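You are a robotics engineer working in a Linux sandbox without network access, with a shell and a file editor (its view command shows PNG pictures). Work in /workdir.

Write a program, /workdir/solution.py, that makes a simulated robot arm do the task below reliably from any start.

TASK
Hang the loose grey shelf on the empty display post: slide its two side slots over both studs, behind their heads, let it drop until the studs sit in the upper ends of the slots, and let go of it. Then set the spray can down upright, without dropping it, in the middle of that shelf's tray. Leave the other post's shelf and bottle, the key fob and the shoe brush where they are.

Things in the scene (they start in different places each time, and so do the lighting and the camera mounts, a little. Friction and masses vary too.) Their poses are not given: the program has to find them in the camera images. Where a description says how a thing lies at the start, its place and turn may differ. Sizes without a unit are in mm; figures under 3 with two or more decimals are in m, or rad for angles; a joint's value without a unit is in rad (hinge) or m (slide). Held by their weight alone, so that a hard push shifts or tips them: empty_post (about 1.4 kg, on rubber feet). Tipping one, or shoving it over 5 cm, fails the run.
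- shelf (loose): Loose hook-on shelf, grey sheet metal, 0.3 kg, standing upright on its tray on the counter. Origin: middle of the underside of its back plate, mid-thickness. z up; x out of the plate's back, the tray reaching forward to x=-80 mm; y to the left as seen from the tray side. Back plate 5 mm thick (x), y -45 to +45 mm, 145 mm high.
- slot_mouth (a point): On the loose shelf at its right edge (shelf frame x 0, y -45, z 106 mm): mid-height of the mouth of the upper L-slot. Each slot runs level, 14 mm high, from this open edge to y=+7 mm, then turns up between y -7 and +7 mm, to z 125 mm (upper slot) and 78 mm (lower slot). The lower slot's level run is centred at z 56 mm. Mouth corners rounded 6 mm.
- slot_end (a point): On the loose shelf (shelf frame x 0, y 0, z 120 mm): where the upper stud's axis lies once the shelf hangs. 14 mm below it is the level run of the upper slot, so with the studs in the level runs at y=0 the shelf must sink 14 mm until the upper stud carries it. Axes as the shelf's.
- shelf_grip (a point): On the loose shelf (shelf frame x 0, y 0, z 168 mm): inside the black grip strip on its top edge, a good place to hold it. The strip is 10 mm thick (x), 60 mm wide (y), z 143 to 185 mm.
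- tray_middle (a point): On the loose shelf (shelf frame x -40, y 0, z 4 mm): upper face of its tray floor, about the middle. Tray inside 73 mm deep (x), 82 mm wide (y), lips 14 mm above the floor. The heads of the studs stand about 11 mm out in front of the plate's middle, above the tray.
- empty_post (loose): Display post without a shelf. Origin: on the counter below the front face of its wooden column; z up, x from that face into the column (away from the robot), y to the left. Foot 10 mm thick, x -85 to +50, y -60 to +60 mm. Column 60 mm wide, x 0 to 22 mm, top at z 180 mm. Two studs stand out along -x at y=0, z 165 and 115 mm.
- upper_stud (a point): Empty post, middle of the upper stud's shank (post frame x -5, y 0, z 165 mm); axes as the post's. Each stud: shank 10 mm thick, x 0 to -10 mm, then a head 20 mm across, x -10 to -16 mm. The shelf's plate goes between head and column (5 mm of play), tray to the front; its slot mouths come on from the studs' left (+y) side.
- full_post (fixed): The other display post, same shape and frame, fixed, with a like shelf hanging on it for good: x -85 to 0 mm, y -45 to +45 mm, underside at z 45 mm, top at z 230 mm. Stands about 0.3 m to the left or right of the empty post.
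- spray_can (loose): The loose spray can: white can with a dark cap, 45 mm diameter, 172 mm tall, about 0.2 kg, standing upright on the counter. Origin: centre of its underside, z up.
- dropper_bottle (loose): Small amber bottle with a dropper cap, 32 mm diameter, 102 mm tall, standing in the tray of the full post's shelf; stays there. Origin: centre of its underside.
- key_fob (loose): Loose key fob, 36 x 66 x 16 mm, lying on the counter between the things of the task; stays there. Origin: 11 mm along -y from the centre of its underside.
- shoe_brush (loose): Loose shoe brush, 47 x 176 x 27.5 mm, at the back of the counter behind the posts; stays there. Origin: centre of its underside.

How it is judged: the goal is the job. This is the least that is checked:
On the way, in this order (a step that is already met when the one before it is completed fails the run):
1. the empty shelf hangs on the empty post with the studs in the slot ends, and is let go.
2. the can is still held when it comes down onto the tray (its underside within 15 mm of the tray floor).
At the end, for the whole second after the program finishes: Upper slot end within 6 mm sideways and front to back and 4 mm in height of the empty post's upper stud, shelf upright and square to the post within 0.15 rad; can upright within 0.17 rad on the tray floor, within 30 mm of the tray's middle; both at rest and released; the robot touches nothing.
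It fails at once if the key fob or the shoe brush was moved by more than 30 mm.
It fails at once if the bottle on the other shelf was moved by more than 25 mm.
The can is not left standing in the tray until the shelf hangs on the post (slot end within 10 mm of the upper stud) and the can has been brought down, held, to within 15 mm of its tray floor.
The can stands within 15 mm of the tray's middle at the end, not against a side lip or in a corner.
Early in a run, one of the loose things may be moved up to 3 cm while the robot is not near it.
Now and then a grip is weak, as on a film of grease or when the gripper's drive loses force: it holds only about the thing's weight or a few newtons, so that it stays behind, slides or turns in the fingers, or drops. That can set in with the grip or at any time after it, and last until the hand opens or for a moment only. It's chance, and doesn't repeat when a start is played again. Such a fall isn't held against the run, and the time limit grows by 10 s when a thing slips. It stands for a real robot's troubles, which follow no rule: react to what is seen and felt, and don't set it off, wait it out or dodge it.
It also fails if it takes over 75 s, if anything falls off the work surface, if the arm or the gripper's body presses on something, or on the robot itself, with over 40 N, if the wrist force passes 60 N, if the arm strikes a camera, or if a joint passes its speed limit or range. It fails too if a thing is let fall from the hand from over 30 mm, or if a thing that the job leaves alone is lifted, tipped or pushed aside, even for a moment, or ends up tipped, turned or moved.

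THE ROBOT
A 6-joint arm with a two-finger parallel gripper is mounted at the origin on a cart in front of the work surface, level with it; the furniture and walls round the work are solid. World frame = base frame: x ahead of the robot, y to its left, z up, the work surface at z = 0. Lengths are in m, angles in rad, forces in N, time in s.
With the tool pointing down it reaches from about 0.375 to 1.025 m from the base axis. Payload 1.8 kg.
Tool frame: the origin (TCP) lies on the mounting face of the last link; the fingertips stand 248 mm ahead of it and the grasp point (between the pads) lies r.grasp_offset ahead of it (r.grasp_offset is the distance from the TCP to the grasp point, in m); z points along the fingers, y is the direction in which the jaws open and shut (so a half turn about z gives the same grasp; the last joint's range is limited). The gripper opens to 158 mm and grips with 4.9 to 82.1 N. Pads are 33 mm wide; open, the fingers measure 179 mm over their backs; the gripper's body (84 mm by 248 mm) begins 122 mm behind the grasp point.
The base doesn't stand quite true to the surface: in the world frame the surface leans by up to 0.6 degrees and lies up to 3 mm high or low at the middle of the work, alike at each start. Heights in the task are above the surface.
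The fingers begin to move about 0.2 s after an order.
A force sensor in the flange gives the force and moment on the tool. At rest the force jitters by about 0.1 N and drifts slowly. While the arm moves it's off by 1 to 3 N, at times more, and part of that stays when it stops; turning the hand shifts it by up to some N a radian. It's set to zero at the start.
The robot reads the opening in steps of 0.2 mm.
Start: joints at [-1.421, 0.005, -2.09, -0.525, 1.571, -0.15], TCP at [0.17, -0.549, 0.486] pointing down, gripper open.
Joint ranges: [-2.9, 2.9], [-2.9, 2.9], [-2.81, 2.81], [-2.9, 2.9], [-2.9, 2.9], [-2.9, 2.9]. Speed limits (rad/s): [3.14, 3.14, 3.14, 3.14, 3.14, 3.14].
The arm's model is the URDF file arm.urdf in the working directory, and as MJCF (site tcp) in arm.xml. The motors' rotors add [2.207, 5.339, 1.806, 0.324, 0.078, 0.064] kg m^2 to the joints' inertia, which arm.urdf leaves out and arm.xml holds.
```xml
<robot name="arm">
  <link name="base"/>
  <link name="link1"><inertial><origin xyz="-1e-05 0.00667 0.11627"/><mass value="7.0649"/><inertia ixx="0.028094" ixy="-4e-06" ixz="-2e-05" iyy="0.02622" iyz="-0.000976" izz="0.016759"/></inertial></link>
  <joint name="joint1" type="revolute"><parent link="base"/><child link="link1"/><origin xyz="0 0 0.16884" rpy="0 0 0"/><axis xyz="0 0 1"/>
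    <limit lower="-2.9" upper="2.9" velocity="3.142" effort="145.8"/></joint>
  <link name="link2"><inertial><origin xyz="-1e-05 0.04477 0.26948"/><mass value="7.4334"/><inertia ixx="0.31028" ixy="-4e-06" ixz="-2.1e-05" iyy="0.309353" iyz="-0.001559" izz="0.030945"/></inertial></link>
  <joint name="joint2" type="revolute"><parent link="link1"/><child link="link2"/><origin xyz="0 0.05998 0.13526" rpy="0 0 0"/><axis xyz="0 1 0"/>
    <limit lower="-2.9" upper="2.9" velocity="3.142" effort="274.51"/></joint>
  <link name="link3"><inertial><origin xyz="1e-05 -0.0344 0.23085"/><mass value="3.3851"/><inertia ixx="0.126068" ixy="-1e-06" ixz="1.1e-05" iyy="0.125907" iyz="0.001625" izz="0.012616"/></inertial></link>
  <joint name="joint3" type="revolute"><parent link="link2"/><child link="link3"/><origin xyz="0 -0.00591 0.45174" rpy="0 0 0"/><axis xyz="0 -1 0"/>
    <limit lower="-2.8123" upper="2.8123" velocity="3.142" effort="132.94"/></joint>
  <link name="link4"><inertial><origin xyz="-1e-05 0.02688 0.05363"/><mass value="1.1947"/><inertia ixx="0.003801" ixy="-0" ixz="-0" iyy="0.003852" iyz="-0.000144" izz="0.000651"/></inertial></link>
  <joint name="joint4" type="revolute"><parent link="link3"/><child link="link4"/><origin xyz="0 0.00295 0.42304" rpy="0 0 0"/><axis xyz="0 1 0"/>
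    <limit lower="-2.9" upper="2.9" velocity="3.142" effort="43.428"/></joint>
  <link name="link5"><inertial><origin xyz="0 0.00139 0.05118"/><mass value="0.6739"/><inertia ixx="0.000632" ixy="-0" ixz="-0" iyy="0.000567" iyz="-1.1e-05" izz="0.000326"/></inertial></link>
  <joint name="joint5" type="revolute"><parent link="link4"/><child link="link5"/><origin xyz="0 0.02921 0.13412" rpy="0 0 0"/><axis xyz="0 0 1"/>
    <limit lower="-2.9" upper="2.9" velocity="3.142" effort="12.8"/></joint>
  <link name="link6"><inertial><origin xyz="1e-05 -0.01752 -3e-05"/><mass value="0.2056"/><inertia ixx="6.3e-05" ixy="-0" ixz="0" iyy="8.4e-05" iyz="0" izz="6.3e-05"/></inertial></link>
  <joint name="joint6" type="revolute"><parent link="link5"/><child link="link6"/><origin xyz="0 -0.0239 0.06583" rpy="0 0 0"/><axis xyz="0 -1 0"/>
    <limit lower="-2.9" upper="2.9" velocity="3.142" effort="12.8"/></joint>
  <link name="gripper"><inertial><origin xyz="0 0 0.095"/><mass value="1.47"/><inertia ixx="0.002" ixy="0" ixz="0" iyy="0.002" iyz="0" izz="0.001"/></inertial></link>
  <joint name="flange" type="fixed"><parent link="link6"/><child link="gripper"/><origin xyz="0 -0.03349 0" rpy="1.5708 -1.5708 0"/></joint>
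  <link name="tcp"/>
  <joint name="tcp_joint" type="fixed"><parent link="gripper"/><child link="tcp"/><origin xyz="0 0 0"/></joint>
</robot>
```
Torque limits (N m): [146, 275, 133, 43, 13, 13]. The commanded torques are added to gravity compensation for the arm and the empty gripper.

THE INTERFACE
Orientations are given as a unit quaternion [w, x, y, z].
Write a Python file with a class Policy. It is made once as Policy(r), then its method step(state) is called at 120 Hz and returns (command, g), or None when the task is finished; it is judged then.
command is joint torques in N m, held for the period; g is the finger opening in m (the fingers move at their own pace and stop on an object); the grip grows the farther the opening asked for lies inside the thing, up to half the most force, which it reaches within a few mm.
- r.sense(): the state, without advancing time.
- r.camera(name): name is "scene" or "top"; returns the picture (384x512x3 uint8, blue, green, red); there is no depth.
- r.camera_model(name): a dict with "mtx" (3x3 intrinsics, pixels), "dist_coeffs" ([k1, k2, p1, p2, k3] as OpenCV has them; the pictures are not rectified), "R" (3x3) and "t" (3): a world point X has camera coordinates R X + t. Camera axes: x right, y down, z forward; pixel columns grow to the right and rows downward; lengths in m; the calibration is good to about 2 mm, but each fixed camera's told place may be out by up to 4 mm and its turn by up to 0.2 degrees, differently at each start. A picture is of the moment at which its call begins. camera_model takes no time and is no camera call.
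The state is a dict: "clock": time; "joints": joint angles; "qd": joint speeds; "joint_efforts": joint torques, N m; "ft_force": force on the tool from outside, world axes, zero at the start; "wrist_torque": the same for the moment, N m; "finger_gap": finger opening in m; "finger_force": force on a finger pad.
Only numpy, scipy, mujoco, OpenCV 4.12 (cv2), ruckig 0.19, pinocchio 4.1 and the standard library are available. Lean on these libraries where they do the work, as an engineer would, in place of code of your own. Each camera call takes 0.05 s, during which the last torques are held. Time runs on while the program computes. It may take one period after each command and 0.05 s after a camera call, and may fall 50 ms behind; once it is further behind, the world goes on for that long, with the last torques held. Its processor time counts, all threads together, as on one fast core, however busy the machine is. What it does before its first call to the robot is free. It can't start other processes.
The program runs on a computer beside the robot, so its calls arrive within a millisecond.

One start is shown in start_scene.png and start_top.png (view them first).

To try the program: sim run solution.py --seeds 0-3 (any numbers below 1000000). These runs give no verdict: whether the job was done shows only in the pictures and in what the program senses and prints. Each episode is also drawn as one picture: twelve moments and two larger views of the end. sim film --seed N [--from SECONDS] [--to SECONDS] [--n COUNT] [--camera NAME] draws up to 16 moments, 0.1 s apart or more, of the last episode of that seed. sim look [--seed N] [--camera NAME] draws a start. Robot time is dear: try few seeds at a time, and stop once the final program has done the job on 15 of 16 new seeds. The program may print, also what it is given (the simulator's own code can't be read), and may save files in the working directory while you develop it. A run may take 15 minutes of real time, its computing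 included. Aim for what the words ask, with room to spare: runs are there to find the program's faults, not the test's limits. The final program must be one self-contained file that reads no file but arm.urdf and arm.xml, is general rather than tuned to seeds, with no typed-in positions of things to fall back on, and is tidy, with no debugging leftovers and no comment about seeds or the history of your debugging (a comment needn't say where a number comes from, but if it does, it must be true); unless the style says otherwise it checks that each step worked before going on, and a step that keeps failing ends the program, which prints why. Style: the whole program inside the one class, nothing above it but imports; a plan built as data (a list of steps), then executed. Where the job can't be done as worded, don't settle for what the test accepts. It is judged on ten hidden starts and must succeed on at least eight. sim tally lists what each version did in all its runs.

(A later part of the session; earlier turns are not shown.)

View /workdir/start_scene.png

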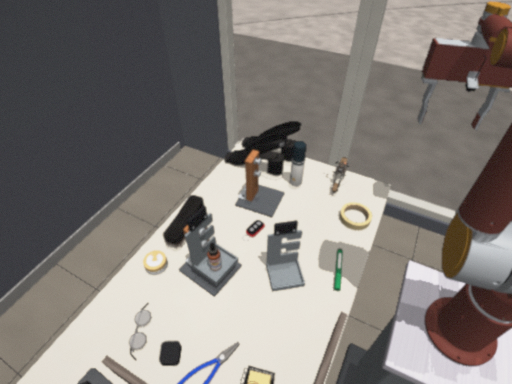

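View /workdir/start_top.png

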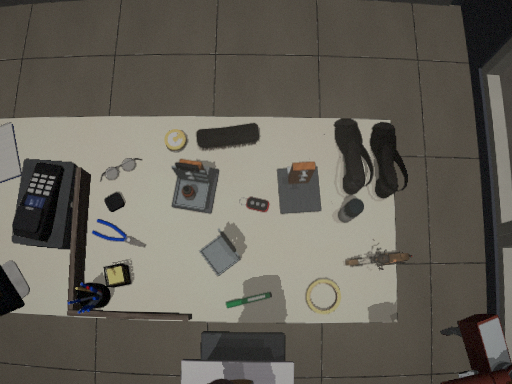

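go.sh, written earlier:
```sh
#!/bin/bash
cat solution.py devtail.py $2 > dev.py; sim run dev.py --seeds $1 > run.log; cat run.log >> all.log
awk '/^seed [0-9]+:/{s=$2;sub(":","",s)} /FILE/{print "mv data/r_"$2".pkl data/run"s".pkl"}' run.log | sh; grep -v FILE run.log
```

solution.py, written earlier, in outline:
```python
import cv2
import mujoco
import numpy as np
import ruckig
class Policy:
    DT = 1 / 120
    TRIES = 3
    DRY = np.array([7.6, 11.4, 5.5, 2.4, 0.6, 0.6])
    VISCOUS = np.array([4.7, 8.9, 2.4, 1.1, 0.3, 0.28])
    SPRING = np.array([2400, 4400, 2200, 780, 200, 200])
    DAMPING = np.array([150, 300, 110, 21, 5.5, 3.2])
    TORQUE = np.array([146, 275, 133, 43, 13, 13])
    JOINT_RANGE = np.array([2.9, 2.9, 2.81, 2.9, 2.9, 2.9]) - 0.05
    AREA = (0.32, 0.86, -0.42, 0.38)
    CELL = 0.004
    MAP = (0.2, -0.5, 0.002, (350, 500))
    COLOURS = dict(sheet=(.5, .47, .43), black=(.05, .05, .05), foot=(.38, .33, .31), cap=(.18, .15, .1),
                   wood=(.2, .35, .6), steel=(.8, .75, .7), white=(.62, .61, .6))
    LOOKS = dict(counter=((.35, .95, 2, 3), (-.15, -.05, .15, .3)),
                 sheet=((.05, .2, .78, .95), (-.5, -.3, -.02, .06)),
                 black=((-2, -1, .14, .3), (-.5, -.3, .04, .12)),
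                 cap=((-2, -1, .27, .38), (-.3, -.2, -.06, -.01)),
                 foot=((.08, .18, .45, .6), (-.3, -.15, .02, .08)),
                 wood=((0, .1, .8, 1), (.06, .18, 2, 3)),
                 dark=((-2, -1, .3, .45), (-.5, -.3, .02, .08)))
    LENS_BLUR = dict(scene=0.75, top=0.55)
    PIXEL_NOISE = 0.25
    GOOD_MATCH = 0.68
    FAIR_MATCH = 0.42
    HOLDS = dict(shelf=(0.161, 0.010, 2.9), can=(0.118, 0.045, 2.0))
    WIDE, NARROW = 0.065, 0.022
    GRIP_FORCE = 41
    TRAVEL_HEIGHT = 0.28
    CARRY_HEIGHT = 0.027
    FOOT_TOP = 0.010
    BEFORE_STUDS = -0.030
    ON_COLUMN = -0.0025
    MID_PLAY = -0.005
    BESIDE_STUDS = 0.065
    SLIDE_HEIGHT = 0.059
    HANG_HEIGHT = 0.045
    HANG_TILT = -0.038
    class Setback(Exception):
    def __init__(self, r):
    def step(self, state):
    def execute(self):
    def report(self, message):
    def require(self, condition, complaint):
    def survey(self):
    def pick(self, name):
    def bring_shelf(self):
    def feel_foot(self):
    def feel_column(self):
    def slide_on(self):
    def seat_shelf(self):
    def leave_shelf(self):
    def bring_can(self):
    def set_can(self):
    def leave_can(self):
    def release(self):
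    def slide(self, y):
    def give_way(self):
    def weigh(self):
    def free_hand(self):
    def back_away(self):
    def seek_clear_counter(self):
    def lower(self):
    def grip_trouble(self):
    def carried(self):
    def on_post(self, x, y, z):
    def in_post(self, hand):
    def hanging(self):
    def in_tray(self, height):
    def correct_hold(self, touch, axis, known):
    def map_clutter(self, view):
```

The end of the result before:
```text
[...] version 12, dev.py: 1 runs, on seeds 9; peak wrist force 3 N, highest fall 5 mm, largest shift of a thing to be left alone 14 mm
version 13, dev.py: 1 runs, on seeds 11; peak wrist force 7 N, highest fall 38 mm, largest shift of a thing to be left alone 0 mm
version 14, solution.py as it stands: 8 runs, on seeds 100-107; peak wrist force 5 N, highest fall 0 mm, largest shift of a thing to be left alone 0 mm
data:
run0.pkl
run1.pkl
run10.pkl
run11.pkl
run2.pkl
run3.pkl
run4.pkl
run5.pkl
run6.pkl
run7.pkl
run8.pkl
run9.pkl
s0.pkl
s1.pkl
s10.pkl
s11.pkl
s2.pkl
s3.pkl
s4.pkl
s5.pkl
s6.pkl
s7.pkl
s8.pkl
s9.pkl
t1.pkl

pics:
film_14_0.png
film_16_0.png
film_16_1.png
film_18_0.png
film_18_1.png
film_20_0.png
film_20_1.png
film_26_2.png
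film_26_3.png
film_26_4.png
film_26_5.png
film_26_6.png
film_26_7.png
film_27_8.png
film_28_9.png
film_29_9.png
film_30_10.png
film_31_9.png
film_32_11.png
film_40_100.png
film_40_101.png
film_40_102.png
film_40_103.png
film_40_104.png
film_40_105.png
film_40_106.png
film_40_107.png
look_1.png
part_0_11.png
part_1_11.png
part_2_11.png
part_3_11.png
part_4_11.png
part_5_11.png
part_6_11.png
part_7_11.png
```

```bash
cd /workdir && sed -n 295,570p solution.py
```

```bash
cd /workdir && sed -n 570,828p solution.py
```

```bash
cd /workdir && ./go.sh 106
```

```text
        yield from self.survey()
        place = self.apply(np.linalg.inv(self.things["shelf"]), self.things["can"][:3, 3])
        miss = np.linalg.norm(place - (-0.040, 0, 0.004))
        self.require(miss < 0.010, f"the can is seen {miss * 1000:.0f} mm from the tray's middle")
        self.report(f"the shelf hangs on the post, and the can is seen {miss * 1000:.0f} mm from the tray's middle")

    # ------------------------------------------------------------------ handling

    def release(self):
        """Open the hand and rise clear."""
        self.held = None
        self.opening = max(self.opening, self.loose)
        yield from self.wait(0.8, lambda: self.state["finger_gap"] > self.opening - 0.003)
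        yield from self.glide(self.above(self.hand()))

    def slide(self, y):
        """Slide the shelf along the studs, giving way where they rub. Returns where it is blocked, or None."""
        given = np.zeros(3)
        for _ in range(2 * self.TRIES):
            goal = self.on_post(self.MID_PLAY, y, self.SLIDE_HEIGHT)
            touch = yield from self.probe(goal, 0.04, 2.5, 6 if self.weakened else 3.5, self.unhindered)
            if touch is None or self.weakened:
                break
            shift = yield from self.give_way()
            given += shift
            self.hold = self.pose(shift) @ self.hold
            if np.linalg.norm(shift) < 0.0005 or np.linalg.norm(given) > 0.008:
                break
        return touch

    def give_way(self):
        """Let the studs push the shelf up, down, in or out until they no longer press. Returns the shift."""
        axes, start, shift = self.things["post"][:3, :3], self.kinematics(self.q)[0], np.zeros(3)
        speed = np.zeros(3)
        for tick in range(round(1.2 / self.DT)):
            press = (self.force() - self.unhindered) @ axes * (1, 0, 1)
            press -= np.clip(press, -0.9, 0.9)
            if tick > 20 and not press.any() or np.linalg.norm(shift) > 0.005:
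                break
            speed += 0.2 * (np.clip(0.003 * press + 0.002 * np.sign(press), -0.01, 0.01) - speed)
            shift += speed * self.DT
            self.q = self.solve(self.pose(axes @ shift) @ start)
            yield from self.wait(self.DT)
        return shift

    def weigh(self):
        """The share of the held thing's usual weight that the hand feels."""
        return (self.empty - (yield from self.tare()))[2] / self.HOLDS[self.held][2]

    def free_hand(self):
        """Leave whatever is still in the hand where something carries it, and let go."""
        self.wary = False
        for action in (self.back_away, self.seek_clear_counter, self.lower):
            try:
                if self.held:
                    yield from action()
            except self.Setback as setback:
                self.report(f"while freeing the hand, {setback}")
        yield from self.release()

    def back_away(self):
        """Take the shelf off the studs and away from the column, unless it is nearly hung and barely held."""
        x, y, z = self.in_post(self.hand())
        if self.held != "shelf" or x < self.BEFORE_STUDS + 0.008 or abs(y) > 0.07:
            return
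        if y < self.BESIDE_STUDS - 0.005:
            if self.weakened and y < 0.012:
                return
            z = self.SLIDE_HEIGHT
            yield from self.glide(self.on_post(x, y + 0.001, z), speed=0.02, limit=6)
            self.require((yield from self.slide(self.BESIDE_STUDS)) is None, "the shelf stuck on the studs")
        yield from self.glide(self.on_post(self.BEFORE_STUDS, self.BESIDE_STUDS, z), speed=0.05, limit=4)

    def seek_clear_counter(self):
        """Carry the held thing over the nearest clear piece of counter, if it still hangs free."""
        now = self.carried()
        over_tray = self.hung and np.linalg.norm((now - self.in_tray(0))[:2, 3]) < 0.015
        at_column = self.held == "shelf" and np.linalg.norm(self.in_post(self.hand())[:2] / (0.02, 0.07)) < 1
        if over_tray or at_column or not 0.7 < (yield from self.weigh()) < 1.9:
            return
        yield from self.rest()
        steps = np.linspace(-0.2, 0.2, 41)
        places = now[:3, 3] + [(x, y, 0) for x in steps for y in steps]
        room = np.minimum(*self.room(places, self.yaw(now), above=0))
        lack = np.maximum(0.012 - room, 0) + np.maximum(0.40 - np.hypot(*places.T[:2]), 0)
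        place = places[np.argmin(np.linalg.norm(places - now[:3, 3], axis=1) + 50 * lack)]
        yield from self.carry(self.upright(place, self.yaw(now)))

    def lower(self):
        """Lower the held thing until it stands on something."""
        now = self.carried()
        in_tray = self.hung and np.linalg.norm((now - self.in_tray(0))[:2, 3]) < 0.06
        on_studs = self.held == "shelf" and np.linalg.norm(self.in_post(self.hand())[:2] / (0.02, 0.05)) < 1
        floor = self.HANG_HEIGHT - 0.003 if in_tray or on_studs else -0.005
        yield from self.probe(self.pose((0, 0, min(floor - now[2, 3], -0.001))) @ self.hand(), 0.04, 2.0)

    def grip_trouble(self):
        if self.held and self.state["finger_gap"] < self.HOLDS[self.held][1] - 0.005:
            name, self.held = self.held, None
            return f"the {name} slipped from the fingers"
        if self.held and self.state["finger_force"] < self.firm:
            self.weakened = True
            if self.wary:
                return f"the grip on the {self.held} went weak"
        return None

    def carried(self):
        return self.hand() @ np.linalg.inv(self.hold)

    def on_post(self, x, y, z):
        """The hand's pose that puts the held shelf at a place in the post's frame."""
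        return self.things["post"] @ self.pose((x, y, z)) @ self.hold

    def in_post(self, hand):
        """The place of the held thing in the post's frame, for a pose of the hand."""
        return (np.linalg.inv(self.things["post"]) @ hand @ np.linalg.inv(self.hold))[:3, 3]

    def hanging(self):
        return self.things["post"] @ self.pose((self.ON_COLUMN, 0, self.HANG_HEIGHT), (0, self.HANG_TILT, 0))

    def in_tray(self, height):
        """The can's pose over the tray's middle, 2 mm forward to stay clear of the studs' heads."""
        return self.hanging() @ self.pose((-0.042, 0, 0.004 + height))

    def correct_hold(self, touch, axis, known):
        """Take a touch as proof of the held shelf's place along one axis of the post."""
        error = self.in_post(touch)[axis] - known
        self.hold = self.pose(np.eye(3)[axis] * error) @ self.hold
        return error

    # ------------------------------------------------------------------ finding a way

    def map_clutter(self, view):
        """Map the distance to whatever else lies on the counter: anything dark or coloured."""
        other = np.uint8((view["image"].mean(2) < 0.3) | (np.ptp(view["image"], axis=2) > 0.22))
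        unknown = np.ones_like(other)
        for name, T in self.things.items():
            self.blot(unknown, view, name, T)
        other &= cv2.erode(unknown, np.ones((7, 7)))
        x0, y0, cell, size = self.MAP
        other = cv2.warpPerspective(other, self.homography(view, x0, y0, 0.01, cell), size[::-1],
                                    flags=cv2.INTER_NEAREST | cv2.WARP_INVERSE_MAP)
        self.clutter = cv2.distanceTransform(1 - other, cv2.DIST_L2, 5) * cell

    def room(self, places, yaws, above=0.016):
        """The held thing's distances to the things' parts above a height, and to the clutter."""
        x0, y0, cell, size = self.MAP
        free = np.ones(size, np.uint8)
        for name, T in self.things.items():
            if name != self.held:
                points = self.apply(T, self.shapes[name]["points"])
                cells = np.int32((points[points[:, 2] > above, 1::-1] - (y0, x0)) / cell + 0.5)
                cv2.fillConvexPoly(free, cv2.convexHull(cells), 0)
        turned = np.exp(1j * np.asarray(yaws))[..., None] * (self.shapes[self.held]["outline"] @ (1, 1j))
        z = ((places[..., :2] - (x0, y0)) @ (1, 1j))[..., None] + turned
        cells = np.int32(z.real / cell + 0.5).clip(0, size[0] - 1), np.int32(z.imag / cell + 0.5).clip(0, size[1] - 1)
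        return (cv2.distanceTransform(free, cv2.DIST_L2, 5) * cell)[cells].min(-1), self.clutter[cells].min(-1)

    def spot_by_post(self, xs, ys, room, low_cost):
        """A pose for the held thing in a patch of the post's frame: roomy, near, and easy to get to."""
        post, now = self.things["post"], self.carried()[:3, 3]
        spots = np.array([(x, y, self.CARRY_HEIGHT) for x in np.linspace(*xs, 10) for y in np.linspace(*ys, 22)])
        places = self.apply(post, spots)
        tall, low = self.room(np.linspace(places, now, 12), self.yaw(post))
        cost = (np.linalg.norm(spots, axis=1) + 0.7 * np.linalg.norm(places - now, axis=1)
                - 12 * np.minimum(tall[0], room) - low_cost * np.minimum(low[0], 0.012)
                - 20 * np.minimum(tall[:8].min(0), 0.012))
        return post @ self.pose(spots[cost.argmin()])

    def carry(self, goal):
        """Carry the held thing upright round what is in the way, or over it if there is no gap."""
        start, middle = self.carried(), self.shapes[self.held]["middle"]
        a, b = self.apply(start, middle), self.apply(goal, middle)
        q = self.joints_for(goal @ self.hold)
        turn = self.wrap(self.yaw(goal) - self.yaw(start))
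        turn += 2 * np.pi * np.round(((q[0] - q[5]) - (self.q[0] - self.q[5]) - turn) / (2 * np.pi))
        steps = np.linspace(-1, 1, 15) * min(0.2, np.linalg.norm(b - a))
        bends = np.array([(x, y, 0) for x in steps for y in steps])

        def pose_at(u, bend):
            yaw = self.yaw(start) + turn * u
            swung = np.stack([np.cos(yaw), np.sin(yaw), 0 * yaw], -1) * middle[0]
            u = np.asarray(u)[..., None]
            return a + u * (b - a) + 2 * u * (1 - u) * bend - swung, yaw

        u = np.linspace(0, 1, 25)
        places, yaws = pose_at(u, bends[:, None])
        tall, low = self.room(places, yaws)
        lengths = np.linalg.norm(np.diff(places, axis=1), axis=2).sum(1)
        wanted = np.minimum(0.035, np.minimum(tall[0, 0] + 0.1 * u, tall[0, -1] + 0.1 * (1 - u)))
        best = np.argmin(lengths + 0.3 * np.linalg.norm(bends, axis=1) + 15 * (wanted - tall).max(1)
                         + 15 * np.maximum(0.015 - low, 0).mean(1))
        gap = tall[best].min() >= min(0.010, 0.7 * tall[best, 0], 0.7 * tall[best, -1])
        rise = np.array([0, 0, 0 if gap else 0.22])

        def path(s):
            place, yaw = pose_at(np.float64(s), bends[best])
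            return self.upright(place + rise, yaw) @ self.hold

        yield from self.glide(path(0))
        yield from self.wait(0.2 if rise.any() else 0)
        pushed, loaded = self.pushed(5 + 8 * abs(turn)), self.forces[:, 2].mean()

        def upset():
            return pushed() or self.forces[-12:, 2].mean() > loaded + 1.7

        length = max(lengths[best], 0.12 * abs(turn))
        stopped = yield from self.follow(lambda s: self.solve(path(s)), length, 0.18, 0.5, upset)
        self.require(not stopped, f"the {self.held} touched something on the way")
        yield from self.glide(goal @ self.hold, limit=6)

    # ------------------------------------------------------------------ moving

    def wait(self, seconds, until=lambda: False):
        for _ in range(round(seconds / self.DT)):
            if until():
                return
            yield
            trouble = self.grip_trouble()
            self.require(not trouble, trouble)

    def rest(self):
        """Leave the arm standing on its friction until the next command, so that there is time to think."""
        yield from self.wait(0.1)
        self.resting = True
        yield
        self.resting = False

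    def tare(self):
        """The force at rest."""
        yield from self.wait(0.22)
        return self.forces.mean(0)

    def follow(self, joints_at, length, speed, acceleration, until=lambda: False):
        """Run along a path given for 0 to 1; brake and return True if the condition comes true."""
        if length < 1e-4:
            return False
        planner, now, ahead = ruckig.Ruckig(1, self.DT), ruckig.InputParameter(1), ruckig.OutputParameter(1)
        now.target_position, now.max_velocity = [length], [speed]
        now.max_acceleration, now.max_jerk = [acceleration], [acceleration / 0.22]
        stopped, trouble, result = False, None, ruckig.Result.Working
        while result == ruckig.Result.Working:
            trouble = trouble or self.grip_trouble()
            if not stopped and (trouble or until()):
                stopped = True
                now.control_interface = ruckig.ControlInterface.Velocity
                now.max_acceleration, now.max_jerk = [3 * acceleration], [60 * acceleration]
            result = planner.update(now, ahead)
            ahead.pass_to_input(now)
            self.q = joints_at(ahead.new_position[0] / length)
            yield
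        self.require(not trouble, trouble)
        return stopped

    def line(self, goal, speed, acceleration, until):
        start = self.kinematics(self.q)[0]
        turn = np.linalg.norm(self.difference(goal, start)[3:])
        length = max(np.linalg.norm((goal - start)[:3, 3]), 0.15 * turn)
        return (yield from self.follow(lambda s: self.solve(self.blend(start, goal, s)),
                                       length, speed, acceleration, until))

    def glide(self, goal, speed=0.25, limit=np.inf):
        """Move the hand straight to a pose, giving up if the force changes by more than the limit."""
        bumped = yield from self.line(goal, speed, 0.6, self.pushed(limit))
        self.require(not bumped, "bumped into something")

    def probe(self, goal, speed, limit, side_limit=5, rest=None):
        """Move slowly until a force resists or presses sideways. Returns the hand's pose then, or None."""
        if rest is None:
            rest = yield from self.tare()
        direction = (goal - self.hand())[:3, 3]
        direction /= np.linalg.norm(direction)
        touch = None

        def felt():
            nonlocal touch
```

```text
            nonlocal touch
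            change = self.force() - rest
            if -change @ direction > limit or np.linalg.norm(change) > side_limit:
                touch = self.hand()
            return touch is not None

        yield from self.line(goal, speed, 0.2, felt)
        return touch

    def swing(self, q):
        start = self.q
        length = np.abs((q - start) * (1, 1, 1, 1, 1, 0.55)).max()
        yield from self.follow(lambda s: start + s * (q - start), length, 1.15, 2.5)

    def pushed(self, limit):
        rest = self.forces.mean(0)
        return lambda: np.linalg.norm(self.force() - rest) > limit

    def force(self):
        return self.forces[-5:].mean(0)

    # ------------------------------------------------------------------ the arm

    def start_servo(self):
        self.q = self.state["joints"].copy()
        self.last_q, self.estimate = self.q.copy(), self.q.copy()
        self.lookout = self.solve(self.above(self.hand()), self.q, 10)
        self.last_speed, self.integral = np.zeros(6), np.zeros(6)
        self.last_sag = self.dynamics(self.q, np.zeros(6), np.zeros(6)) / self.SPRING
        self.forces = np.zeros((20, 3))
        self.opening = self.state["finger_gap"]
        self.resting = False

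    def dynamics(self, q, speed, acceleration):
        self.data.qpos[:], self.data.qvel[:], self.data.qacc[:] = q, speed, acceleration
        mujoco.mj_inverse(self.model, self.data)
        return self.data.qfrc_inverse.copy()

    def servo(self):
        """Torques that follow self.q.

        The joint angles are read behind springy gears, and feeding them back directly makes the
        arm ring; so the fast part of the position estimate comes from the motors' speeds.
        """
        speed = (self.q - self.last_q) / self.DT
        acceleration = np.clip((speed - self.last_speed) / self.DT, -15, 15)
        gravity = self.dynamics(self.q, np.zeros(6), np.zeros(6))
        sag = gravity / self.SPRING
        self.estimate += self.state["qd"] * self.DT - (sag - self.last_sag)
        self.estimate += 2.5 * self.DT * (self.state["joints"] - self.estimate)
        error = self.last_q - self.estimate
        self.last_q, self.last_speed, self.last_sag = self.q.copy(), speed, sag
        if self.resting:
            return np.zeros(6)
        spring = 30 * self.DAMPING * error
        self.integral = np.clip(self.integral + 3 * self.DT * spring, -0.6 * self.DRY, 0.6 * self.DRY)
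        friction = self.DRY * np.tanh((speed + 8 * error) / 0.003) + self.VISCOUS * speed
        torque = (self.dynamics(self.q, speed, acceleration) - gravity + friction
                  + spring + self.integral + self.DAMPING * (speed - self.state["qd"]))
        return np.clip(torque, -0.6 * self.TORQUE, 0.6 * self.TORQUE)

    def kinematics(self, q):
        """The hand's pose and Jacobian."""
        self.data.qpos[:] = q
        mujoco.mj_kinematics(self.model, self.data)
        mujoco.mj_comPos(self.model, self.data)
        site, T, J = self.data.site("tcp"), np.eye(4), np.zeros((6, 6))
        T[:3, :3] = site.xmat.reshape(3, 3)
        T[:3, 3] = site.xpos + self.r.grasp_offset * T[:3, 2]
        mujoco.mj_jac(self.model, self.data, J[:3], J[3:], T[:3, 3].copy(), self.model.body("gripper").id)
        return T, J

    def hand(self):
        return self.kinematics(self.state["joints"])[0]

    def solve(self, pose, guess=None, rounds=3):
        q = self.q if guess is None else guess
        for _ in range(rounds):
            T, J = self.kinematics(q)
            q = q + np.clip(J.T @ np.linalg.solve(J @ J.T + 1e-6 * np.eye(6), self.difference(pose, T)), -0.3, 0.3)
        if guess is None:
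            self.require((np.abs(q) < self.JOINT_RANGE).all() and np.abs(q - self.q).max() < 2.7 * self.DT,
                         "the way is out of the arm's reach")
        return q

    def joints_for(self, pose):
        """Joint angles for a pose, in the posture that the arm starts in."""
        guess = self.lookout.copy()
        guess[0] = np.arctan2(pose[1, 3], pose[0, 3])
        guess[5] = self.wrap(guess[0] - np.arctan2(pose[0, 1], -pose[1, 1]))
        q = self.solve(pose, guess, 25)
        q[5] = self.wrap(q[5])
        return q

    def wrist_travel(self, *poses):
        """How far the last joint turns to pass through some poses; much more if it leaves its range."""
        angles = np.array([self.q[5]] + [self.joints_for(T)[5] for T in poses])
        turns = np.abs(np.diff(angles))
        return 0.3 * turns[0] + turns[1:].sum() + 100 * np.maximum(np.abs(angles) - 2.65, 0).sum()

    # ------------------------------------------------------------------ seeing

    def look(self):
        yield from self.rest()
        return [self.develop(name, self.r.camera(name)) for name in ("scene", "top")]

    def develop(self, name, picture):
        """A camera's model with its picture, undistorted and scaled so that black is 0 and the counter 1."""
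        if name not in self.cameras:
            camera = dict(self.r.camera_model(name), blur=self.LENS_BLUR[name])
            camera["maps"] = cv2.initUndistortRectifyMap(
                camera["mtx"], camera["dist_coeffs"], None, camera["mtx"], picture.shape[1::-1], cv2.CV_32FC1)
            x0, x1, y0, y1 = self.AREA
            corners = self.project(camera, [(x0, y0, 0), (x1, y0, 0), (x1, y1, 0), (x0, y1, 0)])
            area = cv2.fillConvexPoly(np.zeros(picture.shape[:2], np.uint8), np.int32(corners), 1)
            camera["levels"] = np.float32(np.percentile(picture[area > 0], [1, 65], axis=0))
            self.cameras[name] = camera
        camera = self.cameras[name]
        black, counter = camera["levels"]
        image = (cv2.remap(picture, *camera["maps"], cv2.INTER_LINEAR) - black) / (counter - black)
        return dict(camera, name=name, eye=-camera["R"].T @ camera["t"], image=image)

    def shift_camera(self, name, shift):
        camera = self.cameras[name]
        camera["t"] = camera["t"] - camera["R"] @ shift

    def align_cameras(self, views):
        """Find the posts in each camera on its own, and shift the cameras until they agree."""
        posts, shifts = {}, []
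        for name in ("post", "full post"):
            start, = self.search(views, name, np.eye(4), np.linspace(-0.75, 0.75, 11))
            poses, matches = zip(*[self.fit([view], name, start, (.02, .02, 0, 0, 0, .2)) for view in views])
            self.require(min(matches) > self.FAIR_MATCH, f"the {name} is not to be seen")
            posts[name] = self.upright(np.mean(poses, axis=0)[:3, 3], self.yaw(poses[-1]))
            shifts.append([posts[name][:3, 3] - T[:3, 3] for T in poses])
        self.require(np.linalg.norm((posts["post"] - posts["full post"])[:2, 3]) > 0.15, "only one post is seen")
        for view, shift in zip(views, np.mean(shifts, axis=0)):
            self.shift_camera(view["name"], shift)
        self.things = posts

    def find_shelf(self, views):
        """The loose shelf's pose. After a slip it may stand askew on the edge of something."""
        found = [self.fit(views, "shelf", start, (.02, .02, .005, .08, .08, .2), ("post",))
                 for start in self.search(views, "shelf", np.eye(4), np.arange(36) * np.pi / 18, 3)
                 if not self.at_post(start, "full post", 0.06)]
        T, match = self.best(found)
        self.require(match > (self.FAIR_MATCH if self.at_post(T) else self.GOOD_MATCH),
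                     "the shelf is not seen standing anywhere")
        for _ in range(2 if self.at_post(T) else 0):
            T, _ = self.fit(views, "shelf", self.settled(T), (.02, .02, .001, .08, .08, .2), ("post",))
        if T[2, 2] > np.cos(0.06):
            T = self.upright(T[:3, 3], self.yaw(T))
        T, _ = self.fit(views, "shelf", self.settled(T), (.02, .02, 0, 0, 0, .2), ("post",))
        return self.settled(T)

    def settled(self, T):
        """A pose of the shelf raised or lowered until its tray rests on the counter or on the post's foot."""
        underside = self.rectangle((-0.080, -0.045), (0.0025, 0.045), 16)
        x, y, z = self.apply(np.linalg.inv(self.things["post"]) @ T, np.c_[underside, np.zeros(64)]).T
        on_foot = (x > -0.081) & (x < 0.046) & (np.abs(y) < 0.056)
        return self.pose((0, 0, np.max(on_foot * self.FOOT_TOP - z))) @ T

    def find_can(self, views):
        """The can's pose, on the counter or in the tray of the hanging shelf."""
        facing, slack = [self.yaw(self.things["post"])], (.02, .02, 0, 0, 0, 0)
        found = [self.fit(views, "can", start, slack) for start in self.search(views, "can", np.eye(4), facing, 3)
                 if not self.at_post(start, "full post")]
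        if self.hung:
            tray = self.in_tray(0)
            for start in [tray] + self.search(views, "can", self.stance(tray), facing, near=tray):
                T, match = self.fit(views, "can", start, slack, ("post", "shelf"))
                if np.abs(T - tray)[:2, 3].max() < 0.025:
                    found.append((T, match))
        T, match = self.best(found)
        self.require(match > (self.FAIR_MATCH if self.at_post(T) else self.GOOD_MATCH),
                     "the can is not seen standing anywhere")
        return T

    def at_post(self, T, post="post", distance=0.11):
        return np.linalg.norm((T - self.things[post])[:2, 3]) < distance

    @staticmethod
    def best(fits):
        return max(fits, key=lambda fit: fit[1], default=(np.eye(4), 0))

    def track(self, views, name):
        """Follow a thing if it is clearly seen to have moved. In the hand it can only be off sideways."""
        held = name == self.held
        last = self.carried() if held else self.things[name]
        clear = [view for view in views if self.in_view(view, name, last)]
        # The oblique camera alone can mistake the arm's shadow for a turn of the post.
        turns = not held and (name == "shelf" or name == "post" and any(view["name"] == "top" for view in clear))
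        slack = (.003 if held else .02, .02, 0, 0, 0, .1 * turns)
        behind = ("post",) if name == "shelf" else ("post", "shelf") if self.hung and last[2, 3] > 0.03 else ()
        T, match = self.fit(views, name, last, slack, behind)
        if clear and (match < 0.75 or np.linalg.norm((T - last)[:3, 3]) > 0.004):
            yaws = self.yaw(last) + (np.linspace(-0.3, 0.3, 5) if turns else np.zeros(1))
            start, = self.search(clear, name, self.stance(last), yaws, near=last)
            T, match = self.best([(T, match), self.fit(views, name, start, slack, behind)])
        change = self.difference(np.linalg.inv(last) @ T, np.eye(4))
        if match < self.GOOD_MATCH:
            return
        if held:
            if abs(change[1]) > 0.004:
                self.hold = self.pose((0, -change[1], 0)) @ self.hold
        elif np.linalg.norm(change[:3]) > (0.004 if name == "shelf" else 0.007) or abs(change[5]) > 0.08:
            self.things[name] = T

    def see_hung(self, views):
        """Whether the shelf is seen on the empty post with the studs in the ends of its slots."""
        hanging = self.hanging()
        T, match = self.fit(views, "shelf", hanging, (.005, .005, .005, .03, .03, .03), ("post",))
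        slot_end = self.pose((0, 0, 0.120))
        error = self.difference(T @ slot_end, hanging @ slot_end)
        return match > self.FAIR_MATCH and np.abs(error[:3]).max() < 0.007 and np.abs(error[3:]).max() < 0.1

    def search(self, views, name, stance, yaws, count=1, near=None):
        """The likeliest poses of a thing resting in a given stance, by its colours and its outline."""
        shape, pad = self.shapes[name], 60
        x0, x1, y0, y1 = self.AREA if near is None else np.repeat(near[:2, 3], 2) + (-.05, .05, -.05, .05)
        nx, ny = round((x1 - x0) / self.CELL), round((y1 - y0) / self.CELL)
        layers = {}

        def layer(index, material, level):
            if (index, material, level) not in layers:
                corner = x0 - pad * self.CELL, y0 - pad * self.CELL, level / 100
                layers[index, material, level] = cv2.warpPerspective(
                    self.likeness(views[index], material), self.homography(views[index], *corner, self.CELL),
                    (ny + 2 * pad, nx + 2 * pad), flags=cv2.INTER_LINEAR | cv2.WARP_INVERSE_MAP)
            return layers[index, material, level]

        probes = {material: self.apply(stance, points) for material, points in shape["probes"].items()}
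        points = self.apply(stance, shape["points"])
        probes["counter"] = np.c_[self.rectangle(points.min(0)[:2] - 0.007, points.max(0)[:2] + 0.007, 4), np.zeros(16)]
        scores = np.zeros((len(yaws), nx, ny), np.float32)
        for score, yaw in zip(scores, yaws):
            for material, points in probes.items():
                cells = self.apply(self.upright((0, 0, 0), yaw), points) / (self.CELL, self.CELL, 0.01)
                cells = np.round(cells).astype(int) + (pad, pad, 0)
                for index in range(len(views)):
                    total = np.zeros_like(score)
                    for i, j, level in cells:
                        total += layer(index, material, level)[i:i + nx, j:j + ny]
                    score += np.log(0.15 + total / len(cells))
        found, rival = [], scores.max() - 0.1 * len(views) * len(probes)
        while len(found) < count and scores.max() > rival:
            k, i, j = np.unravel_index(scores.argmax(), scores.shape)
            found.append(self.upright((x0 + i * self.CELL, y0 + j * self.CELL, 0), yaws[k]) @ stance)
            scores[np.cos(np.subtract(yaws, yaws[k])) > 0.85, max(i - 6, 0):i + 7, max(j - 6, 0):j + 7] = -np.inf
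        return found

    def likeness(self, view, material):
        """How well each pixel suits a material, from 0 to 1."""
        if "tones" not in view:
            view["tones"] = cv2.split(cv2.transform(self.soft(view["image"], 0.6), np.array([[1 / 3] * 3, [-1, 0, 1]])))
        if material not in view:
            suits = np.prod([np.interp(tone, span, (0, 1, 1, 0))
                             for tone, span in zip(view["tones"], self.LOOKS[material])], axis=0)
            view[material] = self.soft(np.float32(suits), 0.8)
```

```text
seed 106: ran (37.15 s, 3.68 s of it while the program computed)
  peaks (forces smoothed over 0.04 s; joint_speed as a share of its limit): {'wrist_N': 3.21, 'joint_speed': 0.37}
  printed:
    27.0 s: could not leave the shelf hanging: the shelf is not seen standing anywhere
    29.4 s: could not survey the counter: the shelf is not seen standing anywhere
    31.7 s: could not survey the counter: the shelf is not seen standing anywhere
    34.2 s: could not survey the counter: the shelf is not seen standing anywhere
    35.9 s: stopping after 3 failed tries to survey the counter
seed 106 drawn, picture: /workdir/pics/film_41_106.png
1 run
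```

```bash
cd /workdir && cat > hung.py <<'E'
import pickle,numpy as np,sys,time,cv2
from solution import Policy
np.set_printoptions(precision=4,suppress=True,linewidth=170)
class R: grasp_offset=.2364
def load(s):
    L,pics,F=pickle.load(open(f'data/run{s}.pkl','rb'))
    for a,b in zip(pics[2::2],pics[3::2]):
        st=a[3]
        if st['joints'][0]>-1.3: continue
        P=Policy(R());P.state=st;P.start_servo()
        for n,x in(('scene',a),('top',b)):
            c=dict(x[2]);c['maps']=cv2.initUndistortRectifyMap(c['mtx'],c['dist_coeffs'],None,c['mtx'],(512,384),cv2.CV_32FC1);P.cameras[n]=c
        P.things={k:a[4][k] for k in('post','full post')};P.hung=a[7]
        yield P,[P.develop('scene',a[1]),P.develop('top',b[1])],(a,b)
if __name__=='__main__':
  for s in sys.argv[1:]:
    for P,views,ab in load(s):
        h=P.hanging(); out=[]
        for vs in (views,views[:1],views[1:]):
            T,m=P.fit(vs,'shelf',h,(.005,.005,.005,.03,.03,.03),('post',))
            e=P.difference(T@P.pose((0,0,.12)),h@P.pose((0,0,.12)))
            out.append('%.2f %s'%(m,np.round(e*1000).astype(int)))
        print(s,'%.1f'%P.state['clock'],P.hung,*out)
        if s=='106' and P.state['clock']<27:
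            ims=[]
            for v in views:
                c=P.project(v,P.apply(h,[(-.03,0,.07)]))[0].astype(int)
                im=np.clip(v['image']*255,0,255).astype(np.uint8)[max(c[1]-60,0):c[1]+60,c[0]-60:c[0]+60]
                ims.append(cv2.resize(im,(600,600),interpolation=cv2.INTER_NEAREST))
            cv2.imwrite('h_%d.png'%P.state['clock'],np.hstack(ims))
E
OPENBLAS_NUM_THREADS=1 python hung.py 106 2 3 4 5 6 7 8 9 10 11; ls h_*
```

```text
106 0.6 False -0.32 [ -3   6  -2   3 -94 124] -0.14 [  8  -1  -6  55 -42  95] 0.32 [-10   5  -2 -29 -34 -20]
106 27.0 False 0.68 [ 8 -6  2  1 27 14] 0.64 [ 6 -7  3 10 12 10] 0.69 [ 11  -8  -7 -35  43  28]
106 29.4 False 0.68 [ 8 -7  1 -3 26  9] 0.65 [ 6 -7  3 12 11 10] 0.69 [ 12  -8  -9 -34  43  25]
106 31.7 False 0.68 [ 8 -7  2 -3 27  5] 0.64 [ 4 -4  6  2  7  8] 0.69 [ 10  -8  -4 -37  41  32]
106 34.2 False 0.68 [ 8 -7  1 -1 28 21] 0.65 [ 5 -5  4  5  4 13] 0.69 [ 10  -7  -3 -40  41  32]
2 0.7 False -0.15 [   3   -7   -6  115 -113  139] -0.45 [  9  -4 -10  92 -14 164] -0.01 [-11 -15  -3  79 -60 -32]
2 26.3 False 0.82 [ 2 -1  2 16 14 19] 0.83 [ 3 -2  1 22 18 33] 0.82 [ 2 -1 -4  8  5 -2]
2 41.7 True 0.47 [ -1   0   2  48 -14  31] 0.57 [  0   0   1  58 -18  51] 0.39 [ -3  -1  -1   2  18 -10]
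3 0.6 False -0.40 [ -5   9 -19  60 -82 188] -0.54 [ -6  12 -20  38 -75 178] -0.05 [-10   5  -1 -18 -50  10]
3 26.5 False 0.82 [ 2  0 -1 -2 12 13] 0.84 [ 1  2  2  3  8 22] 0.82 [  3   0  -5 -10  13  -3]
3 40.3 True 0.46 [-1  0 -1 -1 -9  6] 0.62 [-1  1  1 27 -8 44] 0.34 [ -2   0   5 -10  -5 -12]
4 0.6 False -0.56 [   7   -7  -23   27 -150  130] -0.45 [ 10  -6 -11 114   9 163] -0.24 [-10 -19  -6  53 -51 -60]
4 11.1 False -0.62 [   6   -6  -23   24 -143  132] -0.57 [ 13  -7 -15 112  17 167] -0.27 [-11 -18  -1  57 -49 -65]
4 39.4 False 0.78 [ 3 -2 -1  7 24 18] 0.81 [ 3 -2  0 24 38 35] 0.78 [  4   0 -11  -1  19  -9]
4 55.2 True 0.47 [ 0 -2 -8 -5  4  3] 0.56 [ 1 -3 -7 16 20 -6] 0.37 [  0  -2  -8 -21  14   0]
5 0.5 False -0.33 [ -5  10 -17  36 -83 139] -0.56 [ -5   7 -15  63 -96 150] 0.16 [ -7   7   2 -33 -27  -8]
5 25.4 False 0.80 [ 2 -1  0 13  9  8] 0.80 [ 1  3  4 16  4 15] 0.83 [ 2 -1 -2  6 12  4]
5 39.1 True 0.45 [  0   0  -3 -12 -12  16] 0.59 [  3  -5  -3  38 -14  44] 0.38 [ -1  -1  -4 -25   4  11]
6 0.5 False 0.01 [   9    0  -27  -12 -166   99] -0.11 [ 16  -4 -13 153  88 145] -0.04 [ -5 -16  -1  70 -92 -19]
6 26.9 False 0.63 [ 3  0 -2  6 27  9] 0.72 [ 0  4  7 18 35 15] 0.56 [ 2  0 -5 -4 19 -6]
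6 42.0 True 0.53 [ 0  0 -4  9 -9 14] 0.63 [ 1  1  2 42 22 31] 0.40 [ -3  -2  -9 -21  38 -24]
7 0.6 False -0.36 [ -5   6 -15  78 -80 100] -0.49 [  -4   -6  -17  119 -143   92] 0.27 [ -6   3  -2 -20 -14  -9]
7 26.1 False 0.73 [ 4 -4 -2  0 -9 76] 0.76 [  2   2   5   5 -14  77] 0.73 [ 6 -4 -9 -6 -4 70]
7 39.8 True 0.46 [  2   0   4  32 -13  95] 0.61 [  2   3   5   4 -31 104] 0.34 [ 2  0 -1 58 -2 57]
8 0.6 False -0.45 [   8    0  -38   56 -107   98] 0.24 [  -7   21  -11  -40 -108  126] 0.09 [ -6 -18  -4  50 -16   1]
8 14.5 False -0.43 [   8    0  -36   41 -109  101] 0.31 [ -7  22 -12 -52 -99 131] 0.08 [ -7 -18  -2  50 -16  -4]
8 40.0 False 0.83 [ 3  0 -3 -6  8  9] 0.87 [  3   0  -4 -17  -2  13] 0.82 [ 3  0 -8 -2 12 -5]
8 52.0 True 0.83 [ 3  0 -3 -6  8  9] 0.87 [  2   1  -3 -17  -1  14] 0.82 [ 2 -1 -3 -2 11 -5]
8 66.9 True 0.55 [  0  -2  -6   3 -10  13] 0.70 [ -3   2   1   9 -22  27] 0.40 [ -1  -3  -4 -19   0  14]
9 0.7 False -0.48 [ -2   3 -14  56 -82 183] -0.60 [  8  -8 -17 141  50 193] -0.06 [ -9   4  -2 -10 -21  44]
9 23.7 False -0.12 [ -3   5 -18  61 -73 194] -0.22 [  2   2 -19  90  -4 146] -0.10 [ -7   4  -6   9 -43  37]
9 51.4 False 0.58 [ 2  0 -3 -5 14 28] 0.70 [ 4 -2  0 31 16 27] 0.48 [  1   0  -4 -12  27  17]
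9 65.4 True 0.50 [-2  1  3 30  2 12] 0.60 [ 4 -8 -3 59 16 19] 0.43 [-3  1 -4  9 27  5]
10 0.6 False -0.79 [  7  -1 -21  28 -89 145] -0.47 [ 11   2 -11 106  41 171] -0.46 [ -7 -12  -1  46 -65 -10]
10 27.0 False 0.82 [ 2  0  1 -3 13 10] 0.85 [ 3 -1  1 -2 25  1] 0.81 [ 1 -1 -3  1  9  3]
10 39.4 True 0.82 [ 2 -1  1 -1 14 10] 0.85 [ 2  0  3  3 23  5] 0.81 [ 1 -1 -2  2  9  4]
10 54.3 True 0.52 [ -1  -1  -3 -18  -8   2] 0.65 [ 3 -3 -6 -3 14 18] 0.40 [ -1  -1  -6 -35  -4   5]
11 0.6 False -0.23 [  10   -9  -21  -10 -144  149] 0.08 [ 14  -8 -11  87   9 217] -0.07 [ -6 -20  -6  48 -43 -63]
11 36.2 False -0.15 [   6   -6   -8   48 -126  168] 0.04 [ 11  -5  -8  88  12 223] 0.04 [ -7 -19  -3  56 -28 -42]
11 62.9 False 0.64 [ 3 -1 -1 13 25 30] 0.67 [ 5 -1 -1 26 47 42] 0.63 [ 2 -1  2 27 10 -1]
h_0.png
h_26.png
```

View /workdir/h_26.png

```bash
cd /workdir && cat > t.py <<'E'
from hung import *
L,pics,F=pickle.load(open('data/run106.pkl','rb'))
for p in pics[::2]:
    print('%.1f'%p[3]['clock'], {k:(np.round(T[:3,3]*1000,1),round(np.arctan2(T[1,0],T[0,0]),3)) for k,T in p[4].items()}, p[5], -p[2]['R'].T@p[2]['t'])
for P,views,ab in load(106):
    for n in('post','full post'):
      for nm in {n,'full post'}:
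        for vs in (views,views[:1],views[1:]):
            T,m=P.fit(vs,nm,P.things[n],(.02,.02,0,0,0,.2)); print('%.1f'%P.state['clock'],n,nm,round(m,2),np.round(P.difference(T,P.things[n])*1000))
    if P.state['clock']>20: break
L=np.array(L)
for t in np.arange(14,26,.25):
    r=L[np.searchsorted(L[:,0],t)]; print(np.round(r[0],2),np.round(r[1:4]*1000,1),np.round(r[10:13],1))
E
OPENBLAS_NUM_THREADS=1 python t.py
```

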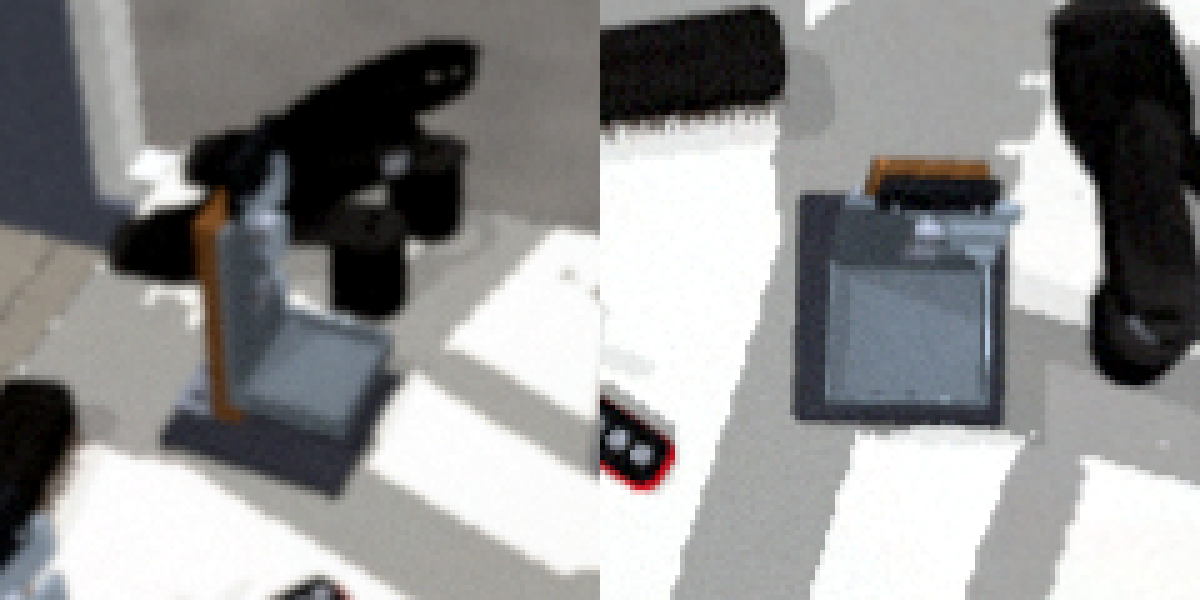

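```text
0.1 {} None [0.3379 0.5017 0.8058]
0.6 {'post': (array([ 690.7, -195.8,    0. ]), np.float64(-0.02)), 'full post': (array([692.8, 117.5,   0. ]), np.float64(-0.14))} None [0.3348 0.5009 0.8058]
3.2 {'post': (array([ 690.7, -195.8,    0. ]), np.float64(-0.02)), 'full post': (array([692.8, 117.5,   0. ]), np.float64(-0.14)), 'shelf': (array([526. ,  89.9,   0. ]), np.float64(-1.212)), 'can': (array([ 433.6, -206.9,    0. ]), np.float64(-0.02))} None [0.3348 0.5009 0.8058]
4.7 {'post': (array([ 690.7, -195.8,    0. ]), np.float64(-0.02)), 'full post': (array([692.8, 117.5,   0. ]), np.float64(-0.14)), 'shelf': (array([526. ,  89.9,   0. ]), np.float64(-1.212)), 'can': (array([ 433.6, -206.9,    0. ]), np.float64(-0.02))} None [0.3348 0.5009 0.8058]
6.8 {'post': (array([ 690.7, -195.8,    0. ]), np.float64(-0.02)), 'full post': (array([692.8, 117.5,   0. ]), np.float64(-0.14)), 'shelf': (array([526. ,  89.9,   0. ]), np.float64(-1.212)), 'can': (array([ 433.6, -206.9,    0. ]), np.float64(-0.02))} shelf [0.3348 0.5009 0.8058]
9.2 {'post': (array([ 690.7, -195.8,    0. ]), np.float64(-0.02)), 'full post': (array([692.8, 117.5,   0. ]), np.float64(-0.14)), 'shelf': (array([526. ,  89.9,   0. ]), np.float64(-1.212)), 'can': (array([ 440.5, -230.8,    0. ]), np.float64(-0.02))} shelf [0.3348 0.5009 0.8058]
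27.0 {'post': (array([ 690.4, -189.6,    0. ]), np.float64(-0.02)), 'full post': (array([697.4, 117.4,   0. ]), np.float64(-0.14)), 'shelf': (array([530.7,  89.8,   0. ]), np.float64(-1.212)), 'can': (array([ 445.1, -230.9,    0. ]), np.float64(-0.02))} None [0.3394 0.5008 0.8058]
29.4 {'post': (array([ 690.4, -189.6,    0. ]), np.float64(-0.02)), 'full post': (array([697.4, 117.4,   0. ]), np.float64(-0.14))} None [0.3394 0.5008 0.8058]
31.7 {'post': (array([ 690.4, -189.6,    0. ]), np.float64(-0.02)), 'full post': (array([697.4, 117.4,   0. ]), np.float64(-0.14))} None [0.3394 0.5008 0.8058]
34.2 {'post': (array([ 690.4, -189.6,    0. ]), np.float64(-0.02)), 'full post': (array([697.4, 117.4,   0. ]), np.float64(-0.14))} None [0.3394 0.5008 0.8058]
0.6 post post 0.91 [-0.  0.  0.  0.  0.  0.]
0.6 post post 0.89 [-0. -0.  0.  0.  0. 13.]
0.6 post post 0.93 [ 0.  0.  0.  0.  0. -0.]
0.6 post full post 0.77 [-0.  0.  0.  0.  0.  1.]
0.6 post full post 0.67 [ 0. -1.  0.  0.  0. 40.]
0.6 post full post 0.88 [-0.  0.  0.  0.  0. -3.]
0.6 full post full post 0.76 [ 0. -0.  0.  0.  0. -0.]
0.6 full post full post 0.76 [ 0.  0.  0.  0.  0. -3.]
0.6 full post full post 0.75 [-0. -0.  0.  0.  0.  0.]
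27.0 post post 0.65 [ 3. -2.  0.  0.  0. 48.]
27.0 post post 0.67 [ 2.  1.  0.  0.  0. 18.]
27.0 post post 0.68 [ 3. -6.  0.  0.  0. 24.]
27.0 post full post 0.83 [ 5. -6.  0.  0.  0. 11.]
27.0 post full post 0.81 [ 4. -5.  0.  0.  0. 31.]
27.0 post full post 0.86 [ 5. -6.  0.  0.  0.  5.]
27.0 full post full post 0.78 [ 0. -0.  0.  0.  0.  2.]
27.0 full post full post 0.8 [-0.  1.  0.  0.  0. -2.]
27.0 full post full post 0.78 [ 0. -0.  0.  0.  0.  5.]
14.0 [ 658.6 -124.   188.6] [-1.5 -5.4 -1. ]
14.25 [ 664.7 -124.   188.7] [-0.7 -6.3 -1.6]
14.5 [ 670.9 -124.1  188.6] [-0.9 -5.3 -0.9]
14.75 [ 675.6 -124.3  188.6] [-0.1 -5.5 -1.1]
15.0 [ 675.7 -124.4  188.6] [-0.6 -5.4 -1.3]
15.25 [ 676.4 -124.4  188.6] [ 0.2 -5.5 -0.8]
15.5 [ 678.3 -124.3  188.6] [-0.8 -4.9 -1.3]
15.75 [ 680.2 -124.3  188.5] [-0.9 -4.7 -1.2]
16.0 [ 682.3 -124.4  188.6] [-0.7 -5.1 -1.3]
16.25 [ 684.4 -124.5  188.7] [-0.4 -5.3 -0.8]
16.5 [ 686.3 -124.5  188.6] [-0.2 -5.4 -0.8]
16.75 [ 688.2 -124.5  188.5] [-0.9 -5.1 -1.3]
17.0 [ 689.5 -124.6  188.2] [-1.1 -5.  -1.3]
17.25 [ 687.2 -123.6  188.3] [-0.8 -4.6 -1.2]
17.5 [ 686.7 -123.9  190.9] [-0.4 -4.9 -2.1]
17.75 [ 687.1 -124.4  206.2] [-0.3 -5.3 -1.3]
18.0 [ 687.4 -124.4  220.1] [-0.3 -4.9 -0.5]
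18.25 [ 687.  -124.3  220.6] [-0.  -4.8 -0.8]
18.5 [ 686.9 -125.   220.6] [ 0.3 -4.4 -1.2]
18.75 [ 687.2 -131.9  221.2] [ 0.3 -4.3 -0.4]
19.0 [ 686.8 -142.   220.9] [-0.6 -5.  -1.4]
19.25 [ 686.4 -151.9  220.6] [-0.3 -4.8 -1.5]
19.5 [ 686.2 -161.8  220.5] [ 0.2 -4.6 -1.6]
19.75 [ 686.1 -171.8  220.7] [-0.4 -5.1 -1.2]
20.0 [ 685.8 -181.3  220.6] [-0.6 -4.9 -1.2]
20.25 [ 685.9 -183.4  220.7] [-0.2 -4.8 -1.3]
20.5 [ 685.8 -183.4  220.6] [-0.3 -4.8 -1.2]
20.75 [ 685.8 -185.6  220.7] [-0.9 -5.1 -1.6]
21.0 [ 685.8 -187.8  220.6] [-0.9 -4.4 -1.8]
21.25 [ 685.7 -190.1  220.6] [ 0.1 -4.7 -0.9]
21.5 [ 685.7 -192.7  220.6] [ 0.  -4.8 -1. ]
21.75 [ 685.6 -195.1  220.6] [-0.3 -4.2 -1.3]
22.0 [ 685.8 -196.8  220.5] [-0.9 -3.3 -0.6]
22.25 [ 685.6 -196.6  220.5] [-0.  -5.5 -1.2]
22.5 [ 685.4 -195.4  220.4] [-0.5 -5.5 -1.3]
22.75 [ 684.9 -194.9  219.8] [-0.  -5.  -0.7]
23.0 [ 685.3 -194.8  217.1] [-0.5 -5.5 -1.1]
23.25 [ 685.4 -194.9  214.2] [-0.6 -5.1 -0.5]
23.5 [ 685.5 -195.   211.2] [ 0.1 -5.2 -0.7]
23.75 [ 685.5 -194.9  208.1] [-0.6 -5.2 -0.8]
24.0 [ 686.1 -195.1  206.5] [-0.3 -5.   0.8]
24.25 [ 686.2 -195.1  206.7] [-0.4 -5.1  1.7]
24.5 [ 685.  -194.7  206.9] [-0.4 -5.8  0.2]
24.75 [ 686.  -195.1  235.7] [-1.2 -4.9  1.9]
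25.0 [ 686.4 -195.2  271.3] [-0.3 -4.9  2.3]
25.25 [ 686.  -195.   280.1] [ 0.1 -5.   1.4]
25.5 [ 680.3 -206.   281.4] [ 1.6 -2.6  1.7]
25.75 [ 624.1 -294.4  284.9] [ 1.1 -2.2  1.4]
```

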